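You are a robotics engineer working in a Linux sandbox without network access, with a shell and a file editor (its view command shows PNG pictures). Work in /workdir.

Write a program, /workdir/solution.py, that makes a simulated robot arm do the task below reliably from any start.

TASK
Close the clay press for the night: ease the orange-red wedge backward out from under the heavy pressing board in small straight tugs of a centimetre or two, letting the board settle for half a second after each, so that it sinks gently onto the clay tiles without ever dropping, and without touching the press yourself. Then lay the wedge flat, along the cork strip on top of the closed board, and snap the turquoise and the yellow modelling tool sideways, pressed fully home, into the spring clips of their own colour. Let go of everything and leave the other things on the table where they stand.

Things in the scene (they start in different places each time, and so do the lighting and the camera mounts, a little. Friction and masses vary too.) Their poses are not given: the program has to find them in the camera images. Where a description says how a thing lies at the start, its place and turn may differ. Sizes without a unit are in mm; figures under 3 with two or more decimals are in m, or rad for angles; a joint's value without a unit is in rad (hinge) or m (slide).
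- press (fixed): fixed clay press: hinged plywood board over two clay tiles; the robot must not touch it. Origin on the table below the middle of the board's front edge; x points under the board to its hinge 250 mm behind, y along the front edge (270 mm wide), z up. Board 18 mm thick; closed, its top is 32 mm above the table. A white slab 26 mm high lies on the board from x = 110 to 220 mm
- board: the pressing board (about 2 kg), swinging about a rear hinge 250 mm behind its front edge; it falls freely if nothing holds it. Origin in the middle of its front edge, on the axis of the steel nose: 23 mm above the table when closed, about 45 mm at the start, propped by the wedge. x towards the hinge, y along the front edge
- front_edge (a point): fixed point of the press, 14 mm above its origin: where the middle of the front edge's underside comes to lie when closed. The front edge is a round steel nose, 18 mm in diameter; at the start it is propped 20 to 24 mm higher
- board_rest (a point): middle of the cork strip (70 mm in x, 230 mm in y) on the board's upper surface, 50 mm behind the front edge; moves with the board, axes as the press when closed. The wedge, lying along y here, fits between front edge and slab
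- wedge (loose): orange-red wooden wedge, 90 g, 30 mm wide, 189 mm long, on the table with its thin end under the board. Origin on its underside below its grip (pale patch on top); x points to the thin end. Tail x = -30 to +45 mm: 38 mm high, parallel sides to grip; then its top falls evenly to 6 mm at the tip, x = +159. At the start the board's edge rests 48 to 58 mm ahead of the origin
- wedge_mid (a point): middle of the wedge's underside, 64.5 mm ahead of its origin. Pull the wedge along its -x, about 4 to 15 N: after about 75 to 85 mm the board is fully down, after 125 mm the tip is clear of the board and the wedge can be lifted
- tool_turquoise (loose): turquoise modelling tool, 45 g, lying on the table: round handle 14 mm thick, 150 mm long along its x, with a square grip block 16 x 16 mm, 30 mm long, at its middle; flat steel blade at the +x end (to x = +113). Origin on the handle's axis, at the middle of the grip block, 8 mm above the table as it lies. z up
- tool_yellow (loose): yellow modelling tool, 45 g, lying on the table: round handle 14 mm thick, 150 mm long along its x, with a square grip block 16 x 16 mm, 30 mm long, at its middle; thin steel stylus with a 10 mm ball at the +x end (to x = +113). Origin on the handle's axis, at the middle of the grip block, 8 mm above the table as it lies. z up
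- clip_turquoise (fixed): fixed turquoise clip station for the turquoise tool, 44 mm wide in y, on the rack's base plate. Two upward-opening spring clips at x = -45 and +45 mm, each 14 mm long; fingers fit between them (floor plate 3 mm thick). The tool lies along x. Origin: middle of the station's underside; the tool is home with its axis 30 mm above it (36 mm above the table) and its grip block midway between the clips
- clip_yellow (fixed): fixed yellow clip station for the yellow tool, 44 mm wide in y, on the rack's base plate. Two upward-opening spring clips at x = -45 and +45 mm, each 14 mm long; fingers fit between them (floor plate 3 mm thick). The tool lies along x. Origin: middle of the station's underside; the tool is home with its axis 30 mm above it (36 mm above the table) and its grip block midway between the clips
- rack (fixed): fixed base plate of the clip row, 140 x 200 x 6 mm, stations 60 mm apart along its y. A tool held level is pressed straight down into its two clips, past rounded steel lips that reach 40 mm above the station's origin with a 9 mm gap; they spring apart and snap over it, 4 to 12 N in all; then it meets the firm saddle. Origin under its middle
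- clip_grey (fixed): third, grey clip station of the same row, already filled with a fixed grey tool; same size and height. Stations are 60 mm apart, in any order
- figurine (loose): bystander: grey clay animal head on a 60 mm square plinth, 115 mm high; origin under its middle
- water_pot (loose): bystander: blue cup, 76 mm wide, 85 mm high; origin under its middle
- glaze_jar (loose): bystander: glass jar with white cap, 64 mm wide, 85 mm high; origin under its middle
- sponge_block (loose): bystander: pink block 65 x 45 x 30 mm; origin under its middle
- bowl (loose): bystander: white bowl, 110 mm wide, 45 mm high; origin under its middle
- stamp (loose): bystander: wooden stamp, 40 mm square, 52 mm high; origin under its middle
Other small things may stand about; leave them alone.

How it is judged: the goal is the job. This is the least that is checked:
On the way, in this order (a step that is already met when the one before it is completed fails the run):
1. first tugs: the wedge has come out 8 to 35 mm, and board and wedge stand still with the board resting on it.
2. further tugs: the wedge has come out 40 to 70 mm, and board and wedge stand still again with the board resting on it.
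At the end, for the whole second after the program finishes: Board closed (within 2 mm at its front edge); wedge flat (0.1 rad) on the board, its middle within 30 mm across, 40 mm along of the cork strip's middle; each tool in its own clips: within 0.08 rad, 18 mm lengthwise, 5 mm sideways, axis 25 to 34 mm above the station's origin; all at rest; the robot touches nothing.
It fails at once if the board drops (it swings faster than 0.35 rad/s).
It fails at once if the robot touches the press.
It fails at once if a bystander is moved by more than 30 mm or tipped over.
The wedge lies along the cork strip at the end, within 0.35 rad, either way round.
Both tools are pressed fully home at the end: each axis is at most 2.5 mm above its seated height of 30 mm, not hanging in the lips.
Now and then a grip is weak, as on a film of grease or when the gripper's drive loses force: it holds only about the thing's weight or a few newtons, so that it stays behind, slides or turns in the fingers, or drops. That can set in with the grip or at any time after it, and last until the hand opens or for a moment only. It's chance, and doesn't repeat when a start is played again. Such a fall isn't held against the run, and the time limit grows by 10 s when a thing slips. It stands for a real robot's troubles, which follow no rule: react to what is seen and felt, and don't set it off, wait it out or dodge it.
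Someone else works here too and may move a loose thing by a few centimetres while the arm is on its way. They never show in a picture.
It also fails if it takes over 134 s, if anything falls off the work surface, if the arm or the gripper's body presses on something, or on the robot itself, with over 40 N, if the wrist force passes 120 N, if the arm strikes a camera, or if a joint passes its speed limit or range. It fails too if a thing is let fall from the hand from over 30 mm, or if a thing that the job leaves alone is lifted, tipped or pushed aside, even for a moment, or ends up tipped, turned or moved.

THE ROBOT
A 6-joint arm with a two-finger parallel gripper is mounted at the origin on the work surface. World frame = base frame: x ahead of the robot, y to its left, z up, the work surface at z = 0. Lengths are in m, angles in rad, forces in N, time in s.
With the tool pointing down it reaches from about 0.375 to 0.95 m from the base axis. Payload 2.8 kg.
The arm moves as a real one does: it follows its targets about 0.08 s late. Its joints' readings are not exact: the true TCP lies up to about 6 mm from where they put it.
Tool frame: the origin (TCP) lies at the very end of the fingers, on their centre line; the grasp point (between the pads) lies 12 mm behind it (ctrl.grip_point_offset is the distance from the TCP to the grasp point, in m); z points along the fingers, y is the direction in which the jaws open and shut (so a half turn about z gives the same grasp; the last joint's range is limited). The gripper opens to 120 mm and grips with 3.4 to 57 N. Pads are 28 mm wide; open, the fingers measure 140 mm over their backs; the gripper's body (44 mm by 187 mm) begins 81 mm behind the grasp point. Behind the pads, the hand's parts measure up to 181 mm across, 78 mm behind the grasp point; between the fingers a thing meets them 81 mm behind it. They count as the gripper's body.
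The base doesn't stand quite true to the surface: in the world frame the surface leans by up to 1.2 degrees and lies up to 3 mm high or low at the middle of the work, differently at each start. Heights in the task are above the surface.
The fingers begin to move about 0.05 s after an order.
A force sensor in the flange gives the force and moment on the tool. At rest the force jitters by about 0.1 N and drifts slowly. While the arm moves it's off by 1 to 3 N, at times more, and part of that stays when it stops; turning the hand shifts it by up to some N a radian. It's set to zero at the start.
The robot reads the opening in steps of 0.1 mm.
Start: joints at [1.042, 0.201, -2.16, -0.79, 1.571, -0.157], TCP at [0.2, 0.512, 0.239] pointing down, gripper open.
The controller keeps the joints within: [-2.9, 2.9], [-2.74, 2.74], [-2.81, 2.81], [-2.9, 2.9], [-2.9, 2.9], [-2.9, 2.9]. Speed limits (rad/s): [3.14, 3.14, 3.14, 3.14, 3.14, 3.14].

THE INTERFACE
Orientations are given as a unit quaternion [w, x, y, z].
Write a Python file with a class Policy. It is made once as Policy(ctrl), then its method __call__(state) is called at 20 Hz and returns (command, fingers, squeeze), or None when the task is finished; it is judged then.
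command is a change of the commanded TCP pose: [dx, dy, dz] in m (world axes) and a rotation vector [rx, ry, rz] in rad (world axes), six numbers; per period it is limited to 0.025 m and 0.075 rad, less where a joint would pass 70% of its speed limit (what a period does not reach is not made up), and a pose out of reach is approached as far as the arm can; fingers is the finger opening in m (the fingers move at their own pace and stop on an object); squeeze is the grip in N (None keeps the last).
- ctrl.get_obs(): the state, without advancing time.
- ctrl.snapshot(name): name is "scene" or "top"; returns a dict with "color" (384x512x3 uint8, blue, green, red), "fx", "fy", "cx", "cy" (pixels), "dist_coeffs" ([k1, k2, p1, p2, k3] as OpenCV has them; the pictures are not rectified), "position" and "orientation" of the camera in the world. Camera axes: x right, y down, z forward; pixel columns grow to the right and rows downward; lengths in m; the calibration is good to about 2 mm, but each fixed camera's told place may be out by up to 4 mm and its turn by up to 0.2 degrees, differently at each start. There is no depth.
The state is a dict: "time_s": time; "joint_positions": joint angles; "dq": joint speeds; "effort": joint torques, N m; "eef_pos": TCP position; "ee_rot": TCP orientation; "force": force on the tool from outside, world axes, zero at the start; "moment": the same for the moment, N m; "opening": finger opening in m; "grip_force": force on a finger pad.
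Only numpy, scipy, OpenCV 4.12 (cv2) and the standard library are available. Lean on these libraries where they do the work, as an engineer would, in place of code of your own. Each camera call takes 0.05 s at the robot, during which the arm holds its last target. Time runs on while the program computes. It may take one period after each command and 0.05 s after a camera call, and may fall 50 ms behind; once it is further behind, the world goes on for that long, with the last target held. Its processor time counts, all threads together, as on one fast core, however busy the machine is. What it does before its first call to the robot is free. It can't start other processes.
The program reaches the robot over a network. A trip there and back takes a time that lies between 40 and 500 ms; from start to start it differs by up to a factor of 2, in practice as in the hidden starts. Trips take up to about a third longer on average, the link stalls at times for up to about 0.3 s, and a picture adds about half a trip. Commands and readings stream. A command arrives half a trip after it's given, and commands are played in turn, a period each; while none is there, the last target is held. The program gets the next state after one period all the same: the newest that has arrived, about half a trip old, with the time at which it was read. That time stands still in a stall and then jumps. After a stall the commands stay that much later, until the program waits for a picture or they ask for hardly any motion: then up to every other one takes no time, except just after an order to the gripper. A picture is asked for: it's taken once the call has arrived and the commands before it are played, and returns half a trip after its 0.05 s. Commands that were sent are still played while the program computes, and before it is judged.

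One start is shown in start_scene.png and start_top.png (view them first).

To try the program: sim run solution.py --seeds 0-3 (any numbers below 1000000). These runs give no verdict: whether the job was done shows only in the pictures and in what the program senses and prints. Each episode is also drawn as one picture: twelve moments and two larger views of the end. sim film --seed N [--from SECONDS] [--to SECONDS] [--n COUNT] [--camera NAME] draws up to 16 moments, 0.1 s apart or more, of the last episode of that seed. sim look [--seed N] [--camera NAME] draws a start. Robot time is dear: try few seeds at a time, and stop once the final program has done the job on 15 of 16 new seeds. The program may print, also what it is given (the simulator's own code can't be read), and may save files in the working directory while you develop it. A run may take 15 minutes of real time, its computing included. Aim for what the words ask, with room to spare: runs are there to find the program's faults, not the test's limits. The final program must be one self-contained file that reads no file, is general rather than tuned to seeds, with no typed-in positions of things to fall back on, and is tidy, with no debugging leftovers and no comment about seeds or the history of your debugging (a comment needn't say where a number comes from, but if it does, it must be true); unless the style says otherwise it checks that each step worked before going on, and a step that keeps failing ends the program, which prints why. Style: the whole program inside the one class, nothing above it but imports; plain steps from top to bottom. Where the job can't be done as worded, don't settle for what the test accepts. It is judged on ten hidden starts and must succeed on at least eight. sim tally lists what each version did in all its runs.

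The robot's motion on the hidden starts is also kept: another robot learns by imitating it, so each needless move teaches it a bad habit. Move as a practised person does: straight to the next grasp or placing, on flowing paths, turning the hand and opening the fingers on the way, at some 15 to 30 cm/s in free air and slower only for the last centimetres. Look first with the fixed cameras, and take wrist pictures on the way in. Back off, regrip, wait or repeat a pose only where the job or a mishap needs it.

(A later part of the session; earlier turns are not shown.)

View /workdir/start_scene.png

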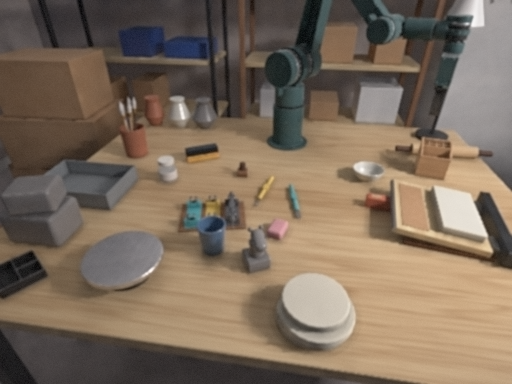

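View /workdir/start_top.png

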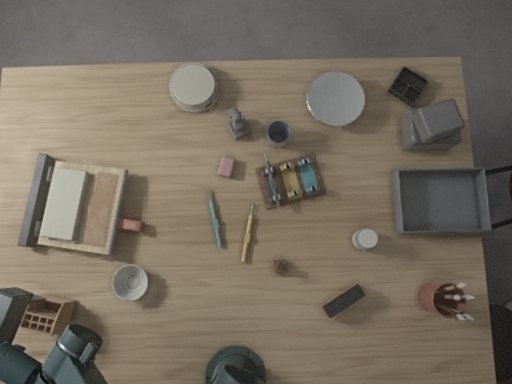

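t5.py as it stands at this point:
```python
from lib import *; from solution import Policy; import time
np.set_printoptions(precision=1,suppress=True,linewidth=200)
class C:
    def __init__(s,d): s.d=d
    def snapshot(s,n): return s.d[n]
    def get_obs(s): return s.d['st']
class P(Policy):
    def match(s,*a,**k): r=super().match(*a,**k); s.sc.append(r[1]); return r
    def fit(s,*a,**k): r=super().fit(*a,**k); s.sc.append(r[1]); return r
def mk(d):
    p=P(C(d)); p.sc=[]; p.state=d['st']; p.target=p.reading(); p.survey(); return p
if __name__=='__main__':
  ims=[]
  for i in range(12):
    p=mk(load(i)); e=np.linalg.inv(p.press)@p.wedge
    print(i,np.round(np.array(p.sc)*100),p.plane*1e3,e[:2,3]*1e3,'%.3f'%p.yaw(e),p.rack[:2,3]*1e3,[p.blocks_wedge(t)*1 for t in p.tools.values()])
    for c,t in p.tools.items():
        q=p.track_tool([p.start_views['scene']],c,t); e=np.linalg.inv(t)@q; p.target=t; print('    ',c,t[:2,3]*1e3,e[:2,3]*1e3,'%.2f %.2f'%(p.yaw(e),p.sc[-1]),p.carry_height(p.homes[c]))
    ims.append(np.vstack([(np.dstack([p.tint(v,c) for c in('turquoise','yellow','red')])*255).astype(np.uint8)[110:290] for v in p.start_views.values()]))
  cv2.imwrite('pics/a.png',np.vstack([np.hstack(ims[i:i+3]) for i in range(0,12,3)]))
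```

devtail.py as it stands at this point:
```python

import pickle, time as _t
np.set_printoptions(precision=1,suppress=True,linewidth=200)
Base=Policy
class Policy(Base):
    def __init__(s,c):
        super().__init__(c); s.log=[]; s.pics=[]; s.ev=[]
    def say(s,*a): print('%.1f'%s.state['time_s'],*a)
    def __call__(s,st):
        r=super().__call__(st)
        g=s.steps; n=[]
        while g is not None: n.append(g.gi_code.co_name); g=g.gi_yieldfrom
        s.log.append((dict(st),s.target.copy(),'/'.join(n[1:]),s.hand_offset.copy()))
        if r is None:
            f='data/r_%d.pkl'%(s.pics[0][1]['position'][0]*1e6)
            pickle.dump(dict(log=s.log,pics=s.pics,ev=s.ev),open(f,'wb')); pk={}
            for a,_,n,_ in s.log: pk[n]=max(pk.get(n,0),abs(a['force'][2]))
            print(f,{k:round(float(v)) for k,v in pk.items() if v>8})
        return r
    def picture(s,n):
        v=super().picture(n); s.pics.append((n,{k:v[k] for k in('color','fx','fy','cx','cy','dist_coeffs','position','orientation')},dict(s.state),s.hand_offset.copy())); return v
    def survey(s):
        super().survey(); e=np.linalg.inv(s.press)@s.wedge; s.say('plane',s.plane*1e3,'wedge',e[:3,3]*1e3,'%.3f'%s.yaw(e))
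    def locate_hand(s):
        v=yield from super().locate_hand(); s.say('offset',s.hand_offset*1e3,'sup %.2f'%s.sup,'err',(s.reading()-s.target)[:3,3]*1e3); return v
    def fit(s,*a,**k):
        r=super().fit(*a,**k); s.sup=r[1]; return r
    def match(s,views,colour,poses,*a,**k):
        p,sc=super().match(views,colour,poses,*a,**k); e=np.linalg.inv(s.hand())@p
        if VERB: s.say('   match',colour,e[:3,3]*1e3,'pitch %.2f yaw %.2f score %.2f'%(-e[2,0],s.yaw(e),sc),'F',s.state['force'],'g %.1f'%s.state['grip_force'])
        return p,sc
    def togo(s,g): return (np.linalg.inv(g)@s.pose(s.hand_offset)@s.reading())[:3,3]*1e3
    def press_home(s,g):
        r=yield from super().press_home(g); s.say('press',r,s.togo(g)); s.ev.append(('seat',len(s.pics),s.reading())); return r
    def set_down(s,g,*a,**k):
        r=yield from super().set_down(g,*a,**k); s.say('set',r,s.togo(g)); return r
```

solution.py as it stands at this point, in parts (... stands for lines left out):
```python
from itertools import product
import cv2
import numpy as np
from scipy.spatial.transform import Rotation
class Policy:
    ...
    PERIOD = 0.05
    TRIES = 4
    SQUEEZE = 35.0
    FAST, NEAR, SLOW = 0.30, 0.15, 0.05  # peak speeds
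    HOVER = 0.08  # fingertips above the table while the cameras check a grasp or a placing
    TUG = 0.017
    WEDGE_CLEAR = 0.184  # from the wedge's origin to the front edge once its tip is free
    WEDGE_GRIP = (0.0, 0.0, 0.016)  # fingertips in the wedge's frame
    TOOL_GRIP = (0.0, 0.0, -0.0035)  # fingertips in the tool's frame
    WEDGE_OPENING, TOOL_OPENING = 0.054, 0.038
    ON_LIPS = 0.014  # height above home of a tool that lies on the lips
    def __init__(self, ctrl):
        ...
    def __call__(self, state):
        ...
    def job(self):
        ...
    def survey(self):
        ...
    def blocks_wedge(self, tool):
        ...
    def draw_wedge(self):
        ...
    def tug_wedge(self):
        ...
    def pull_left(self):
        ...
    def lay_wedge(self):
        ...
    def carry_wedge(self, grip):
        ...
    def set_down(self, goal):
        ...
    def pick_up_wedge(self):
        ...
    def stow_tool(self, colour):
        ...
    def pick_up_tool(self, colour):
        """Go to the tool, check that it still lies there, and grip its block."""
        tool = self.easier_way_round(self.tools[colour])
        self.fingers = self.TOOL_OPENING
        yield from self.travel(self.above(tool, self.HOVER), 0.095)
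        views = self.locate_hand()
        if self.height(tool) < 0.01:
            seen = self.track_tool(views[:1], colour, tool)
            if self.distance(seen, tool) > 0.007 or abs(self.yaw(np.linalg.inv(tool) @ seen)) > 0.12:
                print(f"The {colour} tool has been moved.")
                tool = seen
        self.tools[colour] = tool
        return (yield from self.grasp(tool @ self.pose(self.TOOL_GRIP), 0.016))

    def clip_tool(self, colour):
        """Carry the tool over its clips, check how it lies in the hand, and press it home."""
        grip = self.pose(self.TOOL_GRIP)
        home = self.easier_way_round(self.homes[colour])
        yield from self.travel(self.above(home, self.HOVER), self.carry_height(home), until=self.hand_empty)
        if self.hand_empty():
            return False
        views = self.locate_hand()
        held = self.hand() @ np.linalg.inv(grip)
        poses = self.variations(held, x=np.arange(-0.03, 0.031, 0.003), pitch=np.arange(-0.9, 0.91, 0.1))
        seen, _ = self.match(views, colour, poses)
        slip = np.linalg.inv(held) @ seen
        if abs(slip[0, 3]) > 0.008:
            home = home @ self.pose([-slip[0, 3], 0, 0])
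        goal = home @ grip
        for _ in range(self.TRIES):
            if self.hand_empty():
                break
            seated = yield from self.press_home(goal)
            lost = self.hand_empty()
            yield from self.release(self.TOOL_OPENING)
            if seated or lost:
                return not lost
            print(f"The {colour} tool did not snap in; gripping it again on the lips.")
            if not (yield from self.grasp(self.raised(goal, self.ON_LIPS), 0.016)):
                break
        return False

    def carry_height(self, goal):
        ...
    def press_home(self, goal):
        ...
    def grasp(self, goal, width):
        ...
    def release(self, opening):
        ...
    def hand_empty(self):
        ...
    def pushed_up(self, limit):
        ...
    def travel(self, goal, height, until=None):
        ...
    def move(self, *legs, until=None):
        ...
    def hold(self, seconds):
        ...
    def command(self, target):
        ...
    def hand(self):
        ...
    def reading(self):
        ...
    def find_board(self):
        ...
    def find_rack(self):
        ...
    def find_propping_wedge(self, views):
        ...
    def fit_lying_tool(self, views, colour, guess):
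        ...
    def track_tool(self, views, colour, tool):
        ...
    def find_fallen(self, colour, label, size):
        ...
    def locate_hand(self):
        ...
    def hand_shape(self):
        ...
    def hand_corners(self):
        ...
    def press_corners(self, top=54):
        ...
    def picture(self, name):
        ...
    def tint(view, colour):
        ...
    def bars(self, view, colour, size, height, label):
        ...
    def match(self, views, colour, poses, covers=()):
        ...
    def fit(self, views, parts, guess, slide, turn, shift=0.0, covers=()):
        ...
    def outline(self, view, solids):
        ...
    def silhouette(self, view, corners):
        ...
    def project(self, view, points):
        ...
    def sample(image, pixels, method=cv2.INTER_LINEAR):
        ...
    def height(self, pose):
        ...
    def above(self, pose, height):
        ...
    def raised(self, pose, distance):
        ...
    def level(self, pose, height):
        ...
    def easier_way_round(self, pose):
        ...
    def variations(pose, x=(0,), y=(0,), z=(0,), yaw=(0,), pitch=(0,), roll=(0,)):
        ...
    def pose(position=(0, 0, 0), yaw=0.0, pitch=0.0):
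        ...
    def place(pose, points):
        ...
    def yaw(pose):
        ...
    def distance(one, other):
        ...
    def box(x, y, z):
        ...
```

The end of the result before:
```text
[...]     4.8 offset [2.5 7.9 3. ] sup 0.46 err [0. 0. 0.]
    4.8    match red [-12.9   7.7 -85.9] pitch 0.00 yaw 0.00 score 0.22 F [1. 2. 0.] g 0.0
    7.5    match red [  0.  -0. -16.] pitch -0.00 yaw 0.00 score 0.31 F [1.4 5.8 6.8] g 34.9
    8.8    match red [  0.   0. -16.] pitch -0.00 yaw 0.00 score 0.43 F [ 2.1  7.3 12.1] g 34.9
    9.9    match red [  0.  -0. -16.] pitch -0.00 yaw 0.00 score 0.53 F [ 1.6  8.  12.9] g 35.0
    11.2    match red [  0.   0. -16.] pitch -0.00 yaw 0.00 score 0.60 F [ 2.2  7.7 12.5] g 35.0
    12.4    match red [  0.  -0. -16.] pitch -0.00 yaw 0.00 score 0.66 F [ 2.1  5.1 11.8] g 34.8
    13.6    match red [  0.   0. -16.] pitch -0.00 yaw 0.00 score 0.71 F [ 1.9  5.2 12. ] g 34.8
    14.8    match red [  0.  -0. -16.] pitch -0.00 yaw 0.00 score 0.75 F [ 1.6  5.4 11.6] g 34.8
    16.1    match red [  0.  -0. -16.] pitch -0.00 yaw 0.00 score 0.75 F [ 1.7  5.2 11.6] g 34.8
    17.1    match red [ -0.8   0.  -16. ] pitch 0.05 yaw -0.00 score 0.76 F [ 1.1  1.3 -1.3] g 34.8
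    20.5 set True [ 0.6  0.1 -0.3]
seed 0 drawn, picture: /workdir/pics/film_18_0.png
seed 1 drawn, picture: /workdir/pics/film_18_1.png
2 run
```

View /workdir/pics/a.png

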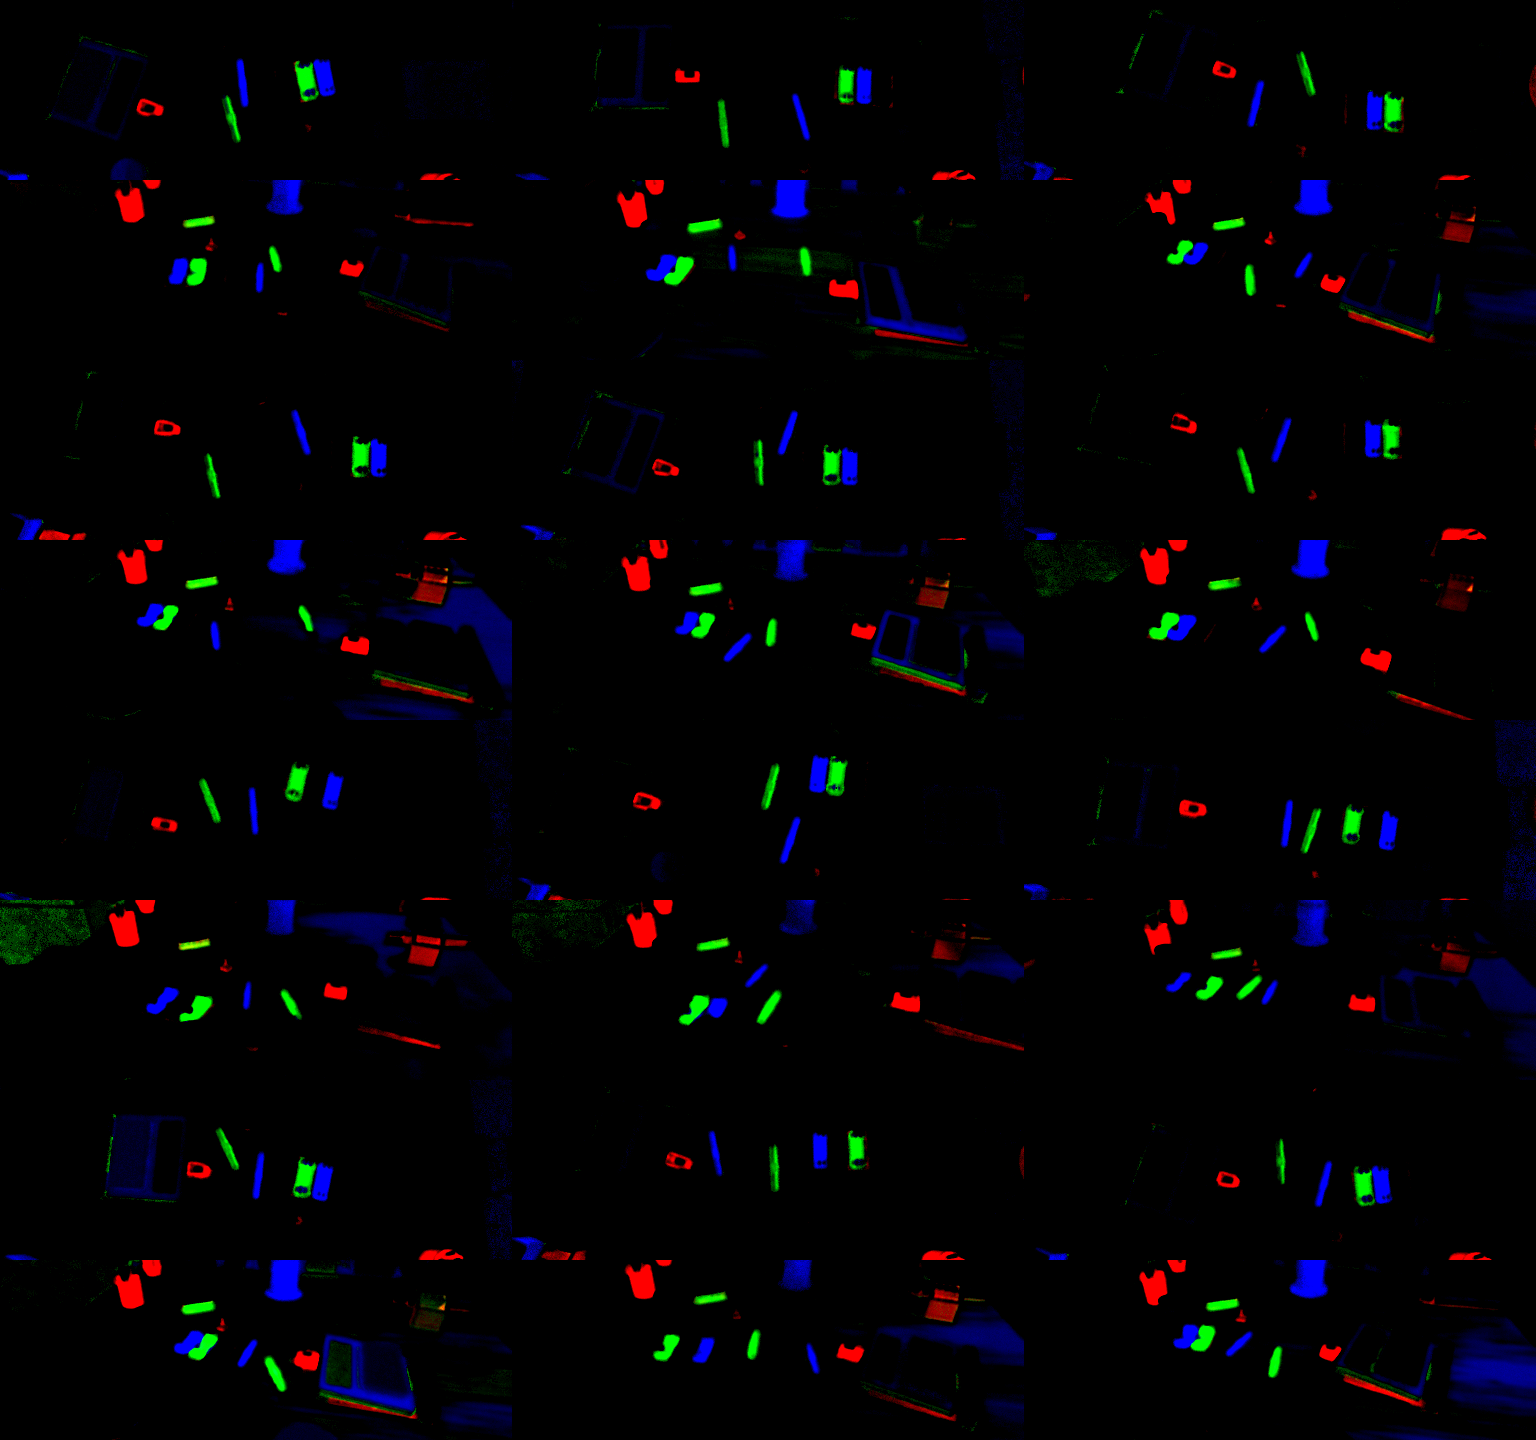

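```bash
cd /workdir; sim film --seed 0 --from 9.5 --to 15.5 --n 6 --camera scene; cp $(ls -t pics/*.png|head -1) pics/b.png; sed -i 's/views = self.locate_hand()/views = yield from self.locate_hand()/' solution.py
sed -i 's/^        r=super().__call__(st)/        try: r=super().__call__(st)\n        except Exception:\n            import traceback; print(traceback.format_exc()); r=None/' devtail.py
(cat solution.py; echo VERB=1; cat devtail.py touchtail.py) > dev.py; sim run dev.py --seeds 0-3
```

View /workdir/pics/b.png

```text
picture: /workdir/pics/part_0_0.png
seed 0: ran (91.86 s, 0.62 s of it while the program computed)
  peaks (forces smoothed over 0.04 s; joint_speed as a share of its limit): {'wrist_N': 44.02, 'joint_speed': 0.55}
  printed:
    0.8    match red [-137.7 -350.4 -219. ] pitch -0.02 yaw 0.04 score 0.21 F [-0.3 -0.6 -0.1] g 0.0
    0.8 plane [13.5 13.4  5.7] wedge [-46.5   7.4   0. ] -0.002
    4.4 offset [ 5.7 -0.6 14.5] sup 0.32 err [0. 0. 0.]
    4.4    match red [ -9.4   5.1 -99.2] pitch -0.00 yaw 0.00 score 0.20 F [-0.4  0.9  0. ] g 0.0
    7.4    match red [ 24.   0. -16.] pitch -0.00 yaw -0.00 score 0.18 F [ 3.  -0.4  0.8] g 10.3
    The wedge is not held; gripping it again.
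    10.6    match red [ -0.   0. -16.] pitch -0.00 yaw -0.00 score 0.21 F [0.5 4.2 5.3] g 34.6
    11.9    match red [  0.   0. -16.] pitch -0.00 yaw -0.00 score 0.33 F [1.  4.5 5.2] g 34.7
    13.3    match red [  0.   0. -16.] pitch -0.00 yaw -0.00 score 0.42 F [-0.7  2.3  3.5] g 34.7
    14.7    match red [  0.   0. -16.] pitch -0.00 yaw -0.00 score 0.52 F [0.5 4.9 6.7] g 34.7
    16.0    match red [  0.   0. -16.] pitch -0.00 yaw -0.00 score 0.58 F [0.9 2.4 7.8] g 34.6
    17.4    match red [  0.   0. -16.] pitch -0.00 yaw -0.00 score 0.63 F [0.9 2.4 9. ] g 34.6
    18.7    match red [ -0.   0. -16.] pitch -0.00 yaw -0.00 score 0.66 F [0.8 2.7 9.7] g 34.6
    20.0    match red [  0.   0. -16.] pitch -0.00 yaw -0.00 score 0.63 F [ 1.3  4.2 11.4] g 34.6
    21.0    match red [ -1.6   0.  -15.9] pitch 0.10 yaw -0.00 score 0.65 F [-0.8  0.8 -1. ] g 34.6
    24.9 set True [-1.  -0.7 -2.8]
    27.8 offset [ 4.6 -0.9 13. ] sup 0.58 err [-0.2  0.1  0.1]
    27.8    match yellow [  0.1  -0.7 -70.5] pitch 0.00 yaw 0.00 score 0.92 F [ 5.  -3.8  0.2] g 0.0
    27.8    match yellow [  0.1  -0.7 -70.5] pitch 0.00 yaw 0.00 score 0.92 F [ 5.  -3.8  0.2] g 0.0
    31.0 TABLE at 3.4
    34.1 offset [ 2.4 -2.3 14.2] sup 0.43 err [-1.5  1.2 -1. ]
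    34.1    match yellow [27.   0.   3.5] pitch -0.30 yaw 0.00 score 0.63 F [ 5.3 -4.1  0.1] g 35.0
    35.6 press False [ 1.8 -3.4 13.7]
    The yellow tool did not snap in; gripping it again on the lips.
    41.9 TABLE at 30.0
    44.7 press False [ 2.5 -0.3  7.9]
    The yellow tool did not snap in; gripping it again on the lips.
    51.0 TABLE at 30.2
    The yellow tool is not home; looking for it.
    56.1    match yellow [ -18.1 -391.9  -94.3] pitch 0.43 yaw 2.60 score -0.03 F [ 5.6 -5.   0.5] g 0.0
    58.8 offset [ 2.7 -1.  11.6] sup 0.55 err [-1.5  0.3 -1.8]
    61.7 TABLE at 41.1
    The yellow tool is not home; looking for it.
    66.6    match yellow [ 197.5 -358.1  -82.3] pitch 0.44 yaw -0.01 score -0.05 F [ 6.  -9.   0.1] g 0.0
    69.4 offset [ 2.3 -2.  12.7] sup 0.40 err [-1.2 -0.2 -0.8]
    73.3 TABLE at 48.4
    The yellow tool is not home; looking for it.
    78.3    match yellow [ 192.8 -359.3  -94.3] pitch 0.43 yaw -3.03 score 0.01 F [ 6.1 -8.5  0.5] g 0.0
    81.3 offset [ 2.1 -1.  11.5] sup 0.51 err [-1.8  0.2 -2.1]
    85.5 TABLE at 35.4
    The yellow tool is not home; looking for it.
    90.3    match yellow [ 155.1 -375.7  -76.3] pitch -0.37 yaw 3.03 score -0.04 F [ 5.7 -7.7  0.2] g 0.0
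    Stopped: the yellow tool could not be brought into its clips
    data/r_324260.pkl {'draw_wedge/tug_wedge/move': 10, 'draw_wedge/tug_wedge/hold': 11, 'lay_wedge/carry_wedge/move': 12, 'lay_wedge/carry_wedge/set_down/set_down/release': 12, 'stow_tool/pick_up_tool/grasp/grasp/move': 12, 'stow_tool/pick_up_tool/grasp/grasp/hold': 14, 'stow_tool/pick_up_tool/grasp/grasp': 29, 'stow_tool/clip_tool/press_home/press_home': 30, 'stow_tool/clip_tool/release': 43, 'stow_tool/release': 21, 'stow_tool/find_fallen/travel/move': 11}
seed 1: ran (48.34 s, 0.39 s of it while the program computed)
  peaks (forces smoothed over 0.04 s; joint_speed as a share of its limit): {'wrist_N': 66.71, 'joint_speed': 0.54}
  printed:
    0.7    match red [-161.6 -466.3 -242. ] pitch 0.00 yaw 0.34 score 0.28 F [-0.2  0.   0. ] g 0.0
    0.7 plane [-8.  -3.9 -1.8] wedge [-52.2  30.5   0.1] -0.000
    4.7 offset [2.4 7.8 3. ] sup 0.46 err [0. 0. 0.]
    4.7    match red [-12.8   7.6 -86. ] pitch 0.00 yaw 0.00 score 0.22 F [ 1.3  1.4 -0.1] g 0.0
    7.6    match red [ 22.   0. -16.] pitch 0.00 yaw 0.00 score 0.19 F [4.7 2.  1.1] g 13.4
    The wedge is not held; gripping it again.
    10.5    match red [ -0.  -0. -16.] pitch 0.00 yaw 0.00 score 0.27 F [ 1.3  6.8 10.4] g 34.9
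    11.8    match red [ -0.   0. -16.] pitch 0.00 yaw 0.00 score 0.40 F [ 1.8  8.4 17.2] g 34.9
    13.1    match red [ -0.   0. -16.] pitch 0.00 yaw 0.00 score 0.49 F [ 1.4  9.  16.3] g 34.9
    14.3    match red [ -0.   0. -16.] pitch 0.00 yaw 0.00 score 0.57 F [ 1.6  8.7 15.4] g 34.9
    15.6    match red [ -0.   0. -16.] pitch 0.00 yaw 0.00 score 0.65 F [ 2.   5.8 14.9] g 34.8
    16.9    match red [ -0.   0. -16.] pitch 0.00 yaw 0.00 score 0.69 F [ 1.9  6.1 14.8] g 34.8
    18.2    match red [ -0.   0. -16.] pitch 0.00 yaw 0.00 score 0.73 F [ 1.8  7.  14.8] g 34.8
    19.5    match red [ -0.  -0. -16.] pitch 0.00 yaw 0.00 score 0.72 F [ 2.3  5.7 15.1] g 34.8
    20.5    match red [ -0.8  -0.  -16. ] pitch 0.05 yaw -0.00 score 0.75 F [ 2.   1.5 -1.9] g 34.7
    23.9 set True [ 0.5  0.4 -0.3]
    26.0 offset [2.7 8.5 2.2] sup 0.45 err [2.5 1.9 2.5]
    26.0    match yellow [  0.2  -0.5 -71.1] pitch -0.00 yaw 0.00 score 0.99 F [-4.6  0.1 -0.1] g 0.0
    26.0    match yellow [  3.2   2.5 -71.1] pitch -0.00 yaw -0.04 score 1.00 F [-4.6  0.1 -0.1] g 0.0
    28.5 TABLE at 7.9
    32.1 offset [3.2 5.7 3.9] sup 0.36 err [-0.1  0.6  0.3]
    32.1    match yellow [-12.    0.    3.5] pitch -0.00 yaw 0.00 score 0.52 F [-6.   0.6 -0.2] g 35.0
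    35.0 press True [1.  0.3 0.7]
    37.2 offset [3.6 4.5 3.8] sup 0.44 err [ 1.9 -1.9  2.4]
    37.2    match turquoise [  0.5   1.4 -71.9] pitch -0.00 yaw 0.00 score 0.97 F [-4.3 -0.7  0.3] g 0.0
    37.2    match turquoise [ -2.5   1.4 -71.9] pitch -0.00 yaw 0.00 score 0.98 F [-4.3 -0.7  0.3] g 0.0
    39.6 TABLE at 8.4
    42.4 offset [2.6 6.  3.7] sup 0.37 err [ 0.6  2.5 -0.5]
    42.4    match turquoise [-0.   0.   3.5] pitch -0.00 yaw 0.00 score 0.58 F [-6.2  0.4 -0.1] g 34.9
    45.5 press True [ 0.9 -0.   0.3]
    data/r_331236.pkl {'draw_wedge/tug_wedge/move': 18, 'draw_wedge/tug_wedge/hold': 17, 'lay_wedge/carry_wedge/move': 15, 'lay_wedge/carry_wedge/set_down/set_down/release': 10, 'stow_tool/pick_up_tool/grasp/grasp/move': 11, 'stow_tool/pick_up_tool/grasp/grasp/hold': 16, 'stow_tool/pick_up_tool/grasp/grasp': 64, 'stow_tool/clip_tool/travel/move': 30, 'stow_tool/clip_tool/press_home/press_home': 13, 'stow_tool/clip_tool/release': 26}
seed 2: ran (57.14 s, 0.28 s of it while the program computed)
  peaks (forces smoothed over 0.04 s; joint_speed as a share of its limit): {'wrist_N': 33.76, 'joint_speed': 0.56}; upsets: ['tool_turquoise was moved 19 mm at 3.3 s']
  printed:
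    0.7    match red [-240.4 -515.9 -232.5] pitch -0.02 yaw 0.08 score 0.20 F [ 0.2 -0.1 -0.1] g 0.0
    0.7 plane [15.3 12.5 -5.4] wedge [-51.8 -30.2   0. ] -0.001
    5.1 offset [ 7.6 -6.2  6.1] sup 0.35 err [0. 0. 0.]
    5.1    match turquoise [ 10.4  -7.9 -78.1] pitch -0.00 yaw -0.00 score 0.94 F [-1.7 -1.4 -0. ] g 0.0
    5.1    match turquoise [  7.4  -7.9 -78.1] pitch -0.00 yaw -0.00 score 0.95 F [-1.7 -1.4 -0. ] g 0.0
    The turquoise tool has been moved.
    9.0 TABLE at 1.8
    12.6 offset [ 6.5 -5.4  6.3] sup 0.42 err [0.5 0.8 0.9]
    12.6    match turquoise [-3.   0.   3.5] pitch -0.00 yaw 0.00 score 0.54 F [-1.7 -1.2 -0.3] g 35.0
    15.9 press True [ 0.6 -0.7 -0.9]
    19.9 offset [ 5.7 -6.4  5.7] sup 0.38 err [-0.1 -0.3 -0.4]
    19.9    match red [ -4.3  -9.4 -79.4] pitch -0.00 yaw 0.00 score 0.37 F [-0.5  0.1 -0.5] g 0.0
    22.4    match red [  0.   0. -16.] pitch 0.00 yaw -0.00 score 0.27 F [3.8 1.5 5.7] g 34.7
    23.7    match red [  0.   0. -16.] pitch 0.00 yaw -0.00 score 0.36 F [0.8 4.5 9.3] g 34.8
    24.9    match red [ -0.   0. -16.] pitch 0.00 yaw -0.00 score 0.46 F [1.6 4.3 9.1] g 34.8
    26.2    match red [ -0.   0. -16.] pitch 0.00 yaw -0.00 score 0.53 F [2.  4.3 9.5] g 34.8
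    27.4    match red [ -0.   0. -16.] pitch 0.00 yaw -0.00 score 0.59 F [ 0.2  2.8 10.3] g 34.7
    28.6    match red [ 24.   0. -16.] pitch 0.00 yaw -0.00 score 0.65 F [1.1 2.3 9.9] g 34.7
    The wedge is not held; gripping it again.
    31.8    match red [  0.   0. -16.] pitch 0.00 yaw -0.00 score 0.52 F [0.9 2.4 7.7] g 34.8
    33.2    match red [ -0.   0. -16.] pitch 0.00 yaw -0.00 score 0.53 F [ 0.9  3.5 11.8] g 34.8
    34.5    match red [ -0.   0. -16.] pitch 0.00 yaw -0.00 score 0.48 F [ 2.   3.9 14.2] g 34.9
    35.5    match red [ -1.6  -0.  -15.9] pitch 0.10 yaw -0.00 score 0.53 F [-0.7  0.2 -1.3] g 34.7
    39.0 set True [ 1.1  0.4 -0.1]
    41.9 offset [ 3.7 -5.4  4.8] sup 0.54 err [0.1 0.7 0.1]
    41.9    match yellow [ 10.3  -2.  -71.1] pitch -0.00 yaw 0.00 score 0.90 F [-1.4 -0.7  0.7] g 0.0
    41.9    match yellow [  7.3  -5.  -71.1] pitch -0.00 yaw 0.00 score 0.94 F [-1.4 -0.7  0.7] g 0.0
    The yellow tool has been moved.
    46.4 TABLE at -1.4
    50.3 offset [ 3.2 -3.9  3.2] sup 0.41 err [ 0.4  1.1 -0.1]
    50.3    match yellow [-9.   0.   3.5] pitch -0.00 yaw 0.00 score 0.40 F [-1.9 -0.9 -0.2] g 35.0
    54.2 press True [ 0.9 -0.2 -3.5]
    data/r_313667.pkl {'stow_tool/pick_up_tool/grasp/grasp/move': 23, 'stow_tool/pick_up_tool/grasp/grasp/hold': 29, 'stow_tool/pick_up_tool/grasp/grasp': 28, 'stow_tool/clip_tool/press_home/press_home': 13, 'stow_tool/clip_tool/release': 28, 'draw_wedge/tug_wedge/move': 13, 'draw_wedge/tug_wedge/hold': 14, 'draw_wedge/release': 10, 'lay_wedge/carry_wedge/move': 15, 'lay_wedge/carry_wedge/set_down/set_down/release': 17}
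seed 3: ran (61.95 s, 0.56 s of it while the program computed)
  peaks (forces smoothed over 0.04 s; joint_speed as a share of its limit): {'wrist_N': 89.57, 'joint_speed': 0.29}; upsets: ['tool_turquoise was moved 25 mm at 10.0 s']
  printed:
    0.8    match red [-120.2 -451.9 -235.6] pitch -0.00 yaw 0.22 score 0.22 F [-0.3 -0.2 -0.1] g 0.0
    0.8 plane [ 22.5   0.3 -14.2] wedge [-52.7  -4.5   0.1] 0.005
    4.9 offset [ 5.4 -4.4  5.1] sup 0.42 err [0. 0. 0.]
    4.9    match yellow [ -8.9   2.7 -80.8] pitch -0.00 yaw 0.00 score 0.94 F [-0.8 -1.6 -0. ] g 0.0
    4.9    match yellow [ -2.9  -0.3 -80.8] pitch -0.00 yaw 0.00 score 0.96 F [-0.8 -1.6 -0. ] g 0.0
    8.2 TABLE at 4.6
    12.4 offset [ 4.5 -5.8  7.5] sup 0.39 err [-0.1  0.8 -0.2]
    12.4    match yellow [30.   0.   3.5] pitch -0.10 yaw -0.00 score 0.28 F [ 0.6 -1.6 -0.9] g 34.9
    13.8 press False [ 0.4 -1.7 14.8]
    The yellow tool did not snap in; gripping it again on the lips.
    20.1 TABLE at 31.2
    The yellow tool is not home; looking for it.
    26.2    match yellow [ -40.7 -369.7  -92.9] pitch 0.46 yaw -0.04 score 0.20 F [ 0.  -1.9 -0.2] g 0.0
    28.9 offset [ 4.3 -5.9  7.2] sup 0.45 err [ 0.1  0.1 -0.4]
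    30.6 TABLE at 51.2
    The yellow tool is not home; looking for it.
    35.4    match yellow [ -52.7 -414.9  -86.2] pitch 0.35 yaw -2.84 score 0.33 F [ 0.8 -2.3  0.1] g 0.0
    38.4 offset [ 5.2 -5.6  4.6] sup 0.34 err [-0.3  1.2 -1.5]
    42.4 TABLE at 44.7
    The yellow tool is not home; looking for it.
    47.2    match yellow [-154.7 -364.5  -86.6] pitch 0.42 yaw 3.14 score 0.37 F [ 0.7 -1.7 -0.6] g 0.0
    49.9 offset [ 5.5 -5.6  4.1] sup 0.31 err [-0.4  1.1 -1.7]
    55.3 TABLE at 38.1
    The yellow tool is not home; looking for it.
    60.4    match yellow [-161.  -371.9  -86.5] pitch -0.42 yaw -0.00 score 0.40 F [ 0.3 -1.6 -0.8] g 0.0
    Stopped: the yellow tool could not be brought into its clips
    data/r_304793.pkl {'stow_tool/pick_up_tool/grasp/hold': 15, 'stow_tool/pick_up_tool/grasp': 16, 'stow_tool/pick_up_tool/grasp/grasp/move': 19, 'stow_tool/pick_up_tool/grasp/grasp/hold': 21, 'stow_tool/pick_up_tool/grasp/grasp': 30, 'stow_tool/clip_tool/press_home/press_home': 22, 'stow_tool/clip_tool/release': 78, 'stow_tool/clip_tool/grasp/move': 34, 'stow_tool/clip_tool/grasp/hold': 33, 'stow_tool/clip_tool/grasp/grasp/move': 17, 'stow_tool/clip_tool/grasp/grasp': 10, 'stow_tool/release': 10, 'stow_tool/find_fallen/travel/move': 16}
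seed 0 drawn, picture: /workdir/pics/film_22_0.png
seed 1 drawn, picture: /workdir/pics/film_22_1.png
seed 2 drawn, picture: /workdir/pics/film_22_2.png
seed 3 drawn, picture: /workdir/pics/film_22_3.png
4 run
```

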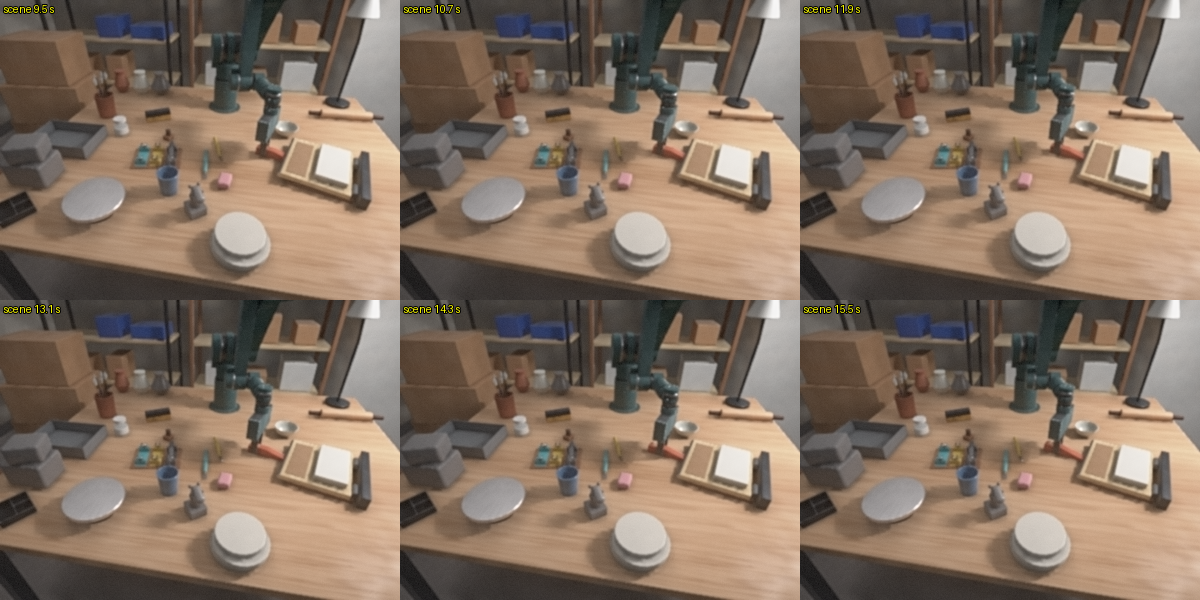

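```bash
cd /workdir; for p in 324260:0 331236:1 313667:2 304793:3; do cp data/r_${p%:*}.pkl data/touch${p#*:}.pkl; done; cat > t7.py <<'E'
from t5 import *
ims=[]
for i in range(4):
    p=mk(load(i)); X,Y=np.mgrid[.25:.95:.003,-.6:.6:.003]; Z=p.plane[0]*X+p.plane[1]*Y+p.plane[2]; zs=np.arange(-.012,.0121,.001); S=[]
    for dz in zs:
        o=[];m=1
        for v in p.start_views.values():
            px=p.project(v,np.dstack([X,Y,Z+dz])); a=np.log(p.sample(-v['dark'],px,cv2.INTER_CUBIC).clip(.01)); a=cv2.GaussianBlur(a,None,1)-cv2.GaussianBlur(a,None,3); o.append(a)
            m=m*cv2.erode((np.abs(a)<.04).astype(np.uint8),np.ones((9,9)))
        B=lambda a:cv2.resize(a*m,(8,5),interpolation=cv2.INTER_AREA)
        S.append(B(o[0]*o[1])/np.sqrt(B(o[0]**2)*B(o[1]**2)+1e-14))
        if abs(dz)<1e-6: ims.append(np.hstack([np.clip(a*m*3000+128,0,255) for a in o]).astype(np.uint8))
    S=np.array(S); print(i); print(np.c_[np.round(zs[S.argmax(0)]*1e3),np.round(S.max(0)*100)].astype(int))
cv2.imwrite('pics/a.png',np.vstack(ims))
E
python3 t7.py
cat > t8.py <<'E'
from t5 import *
def draw(p,view,solids,c,S=60,k=8):
    c=np.round(p.project(view,c))+.5
    im=cv2.resize(cv2.getRectSubPix(view['color'],(S,S),tuple(c)),None,fx=k,fy=k,interpolation=cv2.INTER_CUBIC)
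    for col,P_,n in p.outline(view,solids):
        for u in (p.project(view,P_)-c+S/2)*k-.5: cv2.circle(im,tuple(np.round(u).astype(int).tolist()),1,(255,0,255),-1)
    return im
def run(f):
    r=pickle.load(open(f,'rb')); pc=r['pics']; return r,mk({'top':pc[0][1],'scene':pc[1][1],'st':pc[0][2]})
def pic(p,e):
    p.ctrl=C({e[0]:e[1],'st':e[2]}); p.hand_offset=e[3]; return p.picture(e[0])
if __name__=='__main__':
    L,Q=pickle.load(open('data/probe.pkl','rb')); p=mk(Q[0]); ims=[]
    for j in (0,3,4,6):
        p.ctrl=C(Q[j]); p.hand_offset=np.array([.002,.007 if j<5 else .004,.0018]); t=p.tools['yellow'] if j<5 else p.homes['yellow']
        ims.append(np.vstack([draw(p,p.picture(n),[('a',p.place(t,p.box((-75,75),(-7,7),(-7,7))))]+[('d',c) for c in p.hand_corners()],t[:3,3]) for n in('top','scene')]))
    cv2.imwrite('pics/b.png',np.hstack(ims))
E
python3 t8.py
```

View /workdir/pics/a.png

View /workdir/pics/b.png

```text
0
[[  4   4   3   4   4   4   6   4  48  75  61  57  69  62  38  23]
 [  2   1   1   2   1   1   5  11  80  72  71  73  68  71  19  15]
 [ -2  -2  -3  -1  -2  -2   8  12  78  80 100  76  85  88  31  48]
 [ -3  -3  -3  -2  -4  -4  -4  -5  71  68  95  94  95  94  95  87]
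 [ -6   1  -6  -7  -3  -6  -6  -5  84   0  88  93  47  93  90  70]]
1
[[  8   0   1   2   3   3   5   6  44  42  68  62  59  61  64  56]
 [-12   0   1   1   2   3  -2  -4  39  74  77  77  76  77  66  51]
 [ -5  -2  -3   0   0   1  -2  12  42  93  63  84  85  94   7   4]
 [ -3  -3  -2  -2   0   0   0   1  79  70  89  96  92  96  80  92]
 [ -5 -11  -3  -3  -2  -1  -1   1  94  28  91  92  94  93  94  72]]
2
[[ -1  -1   0   1   2   2   3   3  54  61  78  67  69  75  61  74]
 [  5 -12  -1  -1   1  -4   1   2  79   0  72  70  61  46  32  78]
 [ -4  -3  -2  -1   1  -2  12   1  86  82  81  85  90  55  17  86]
 [ -4  -3  -4  -2  -2  -2   0   0  73  49  85  95  72  81  94  86]
 [ -3  12  -3  -3  12  -1  -1   0  86   2  95  95  59  94  95  64]]
3
[[  2  -2  -1  -1   0   1   2   3  54  71  49  57  60  59  51  46]
 [-11 -12  -1  -1   0   1   5  -1  16   0  90  82  76  87  39  42]
 [ -3  -3  -2  -1   0   1 -10  -3  79  80  83  81  78  87   5  16]
 [ -3  12  -2   0   0   0   1   2  82  58  89  99  85  91  97  95]
 [ -4   6  -2  -1  -7   1   1   3  85  -4  90  90   4  89  95  52]]
```

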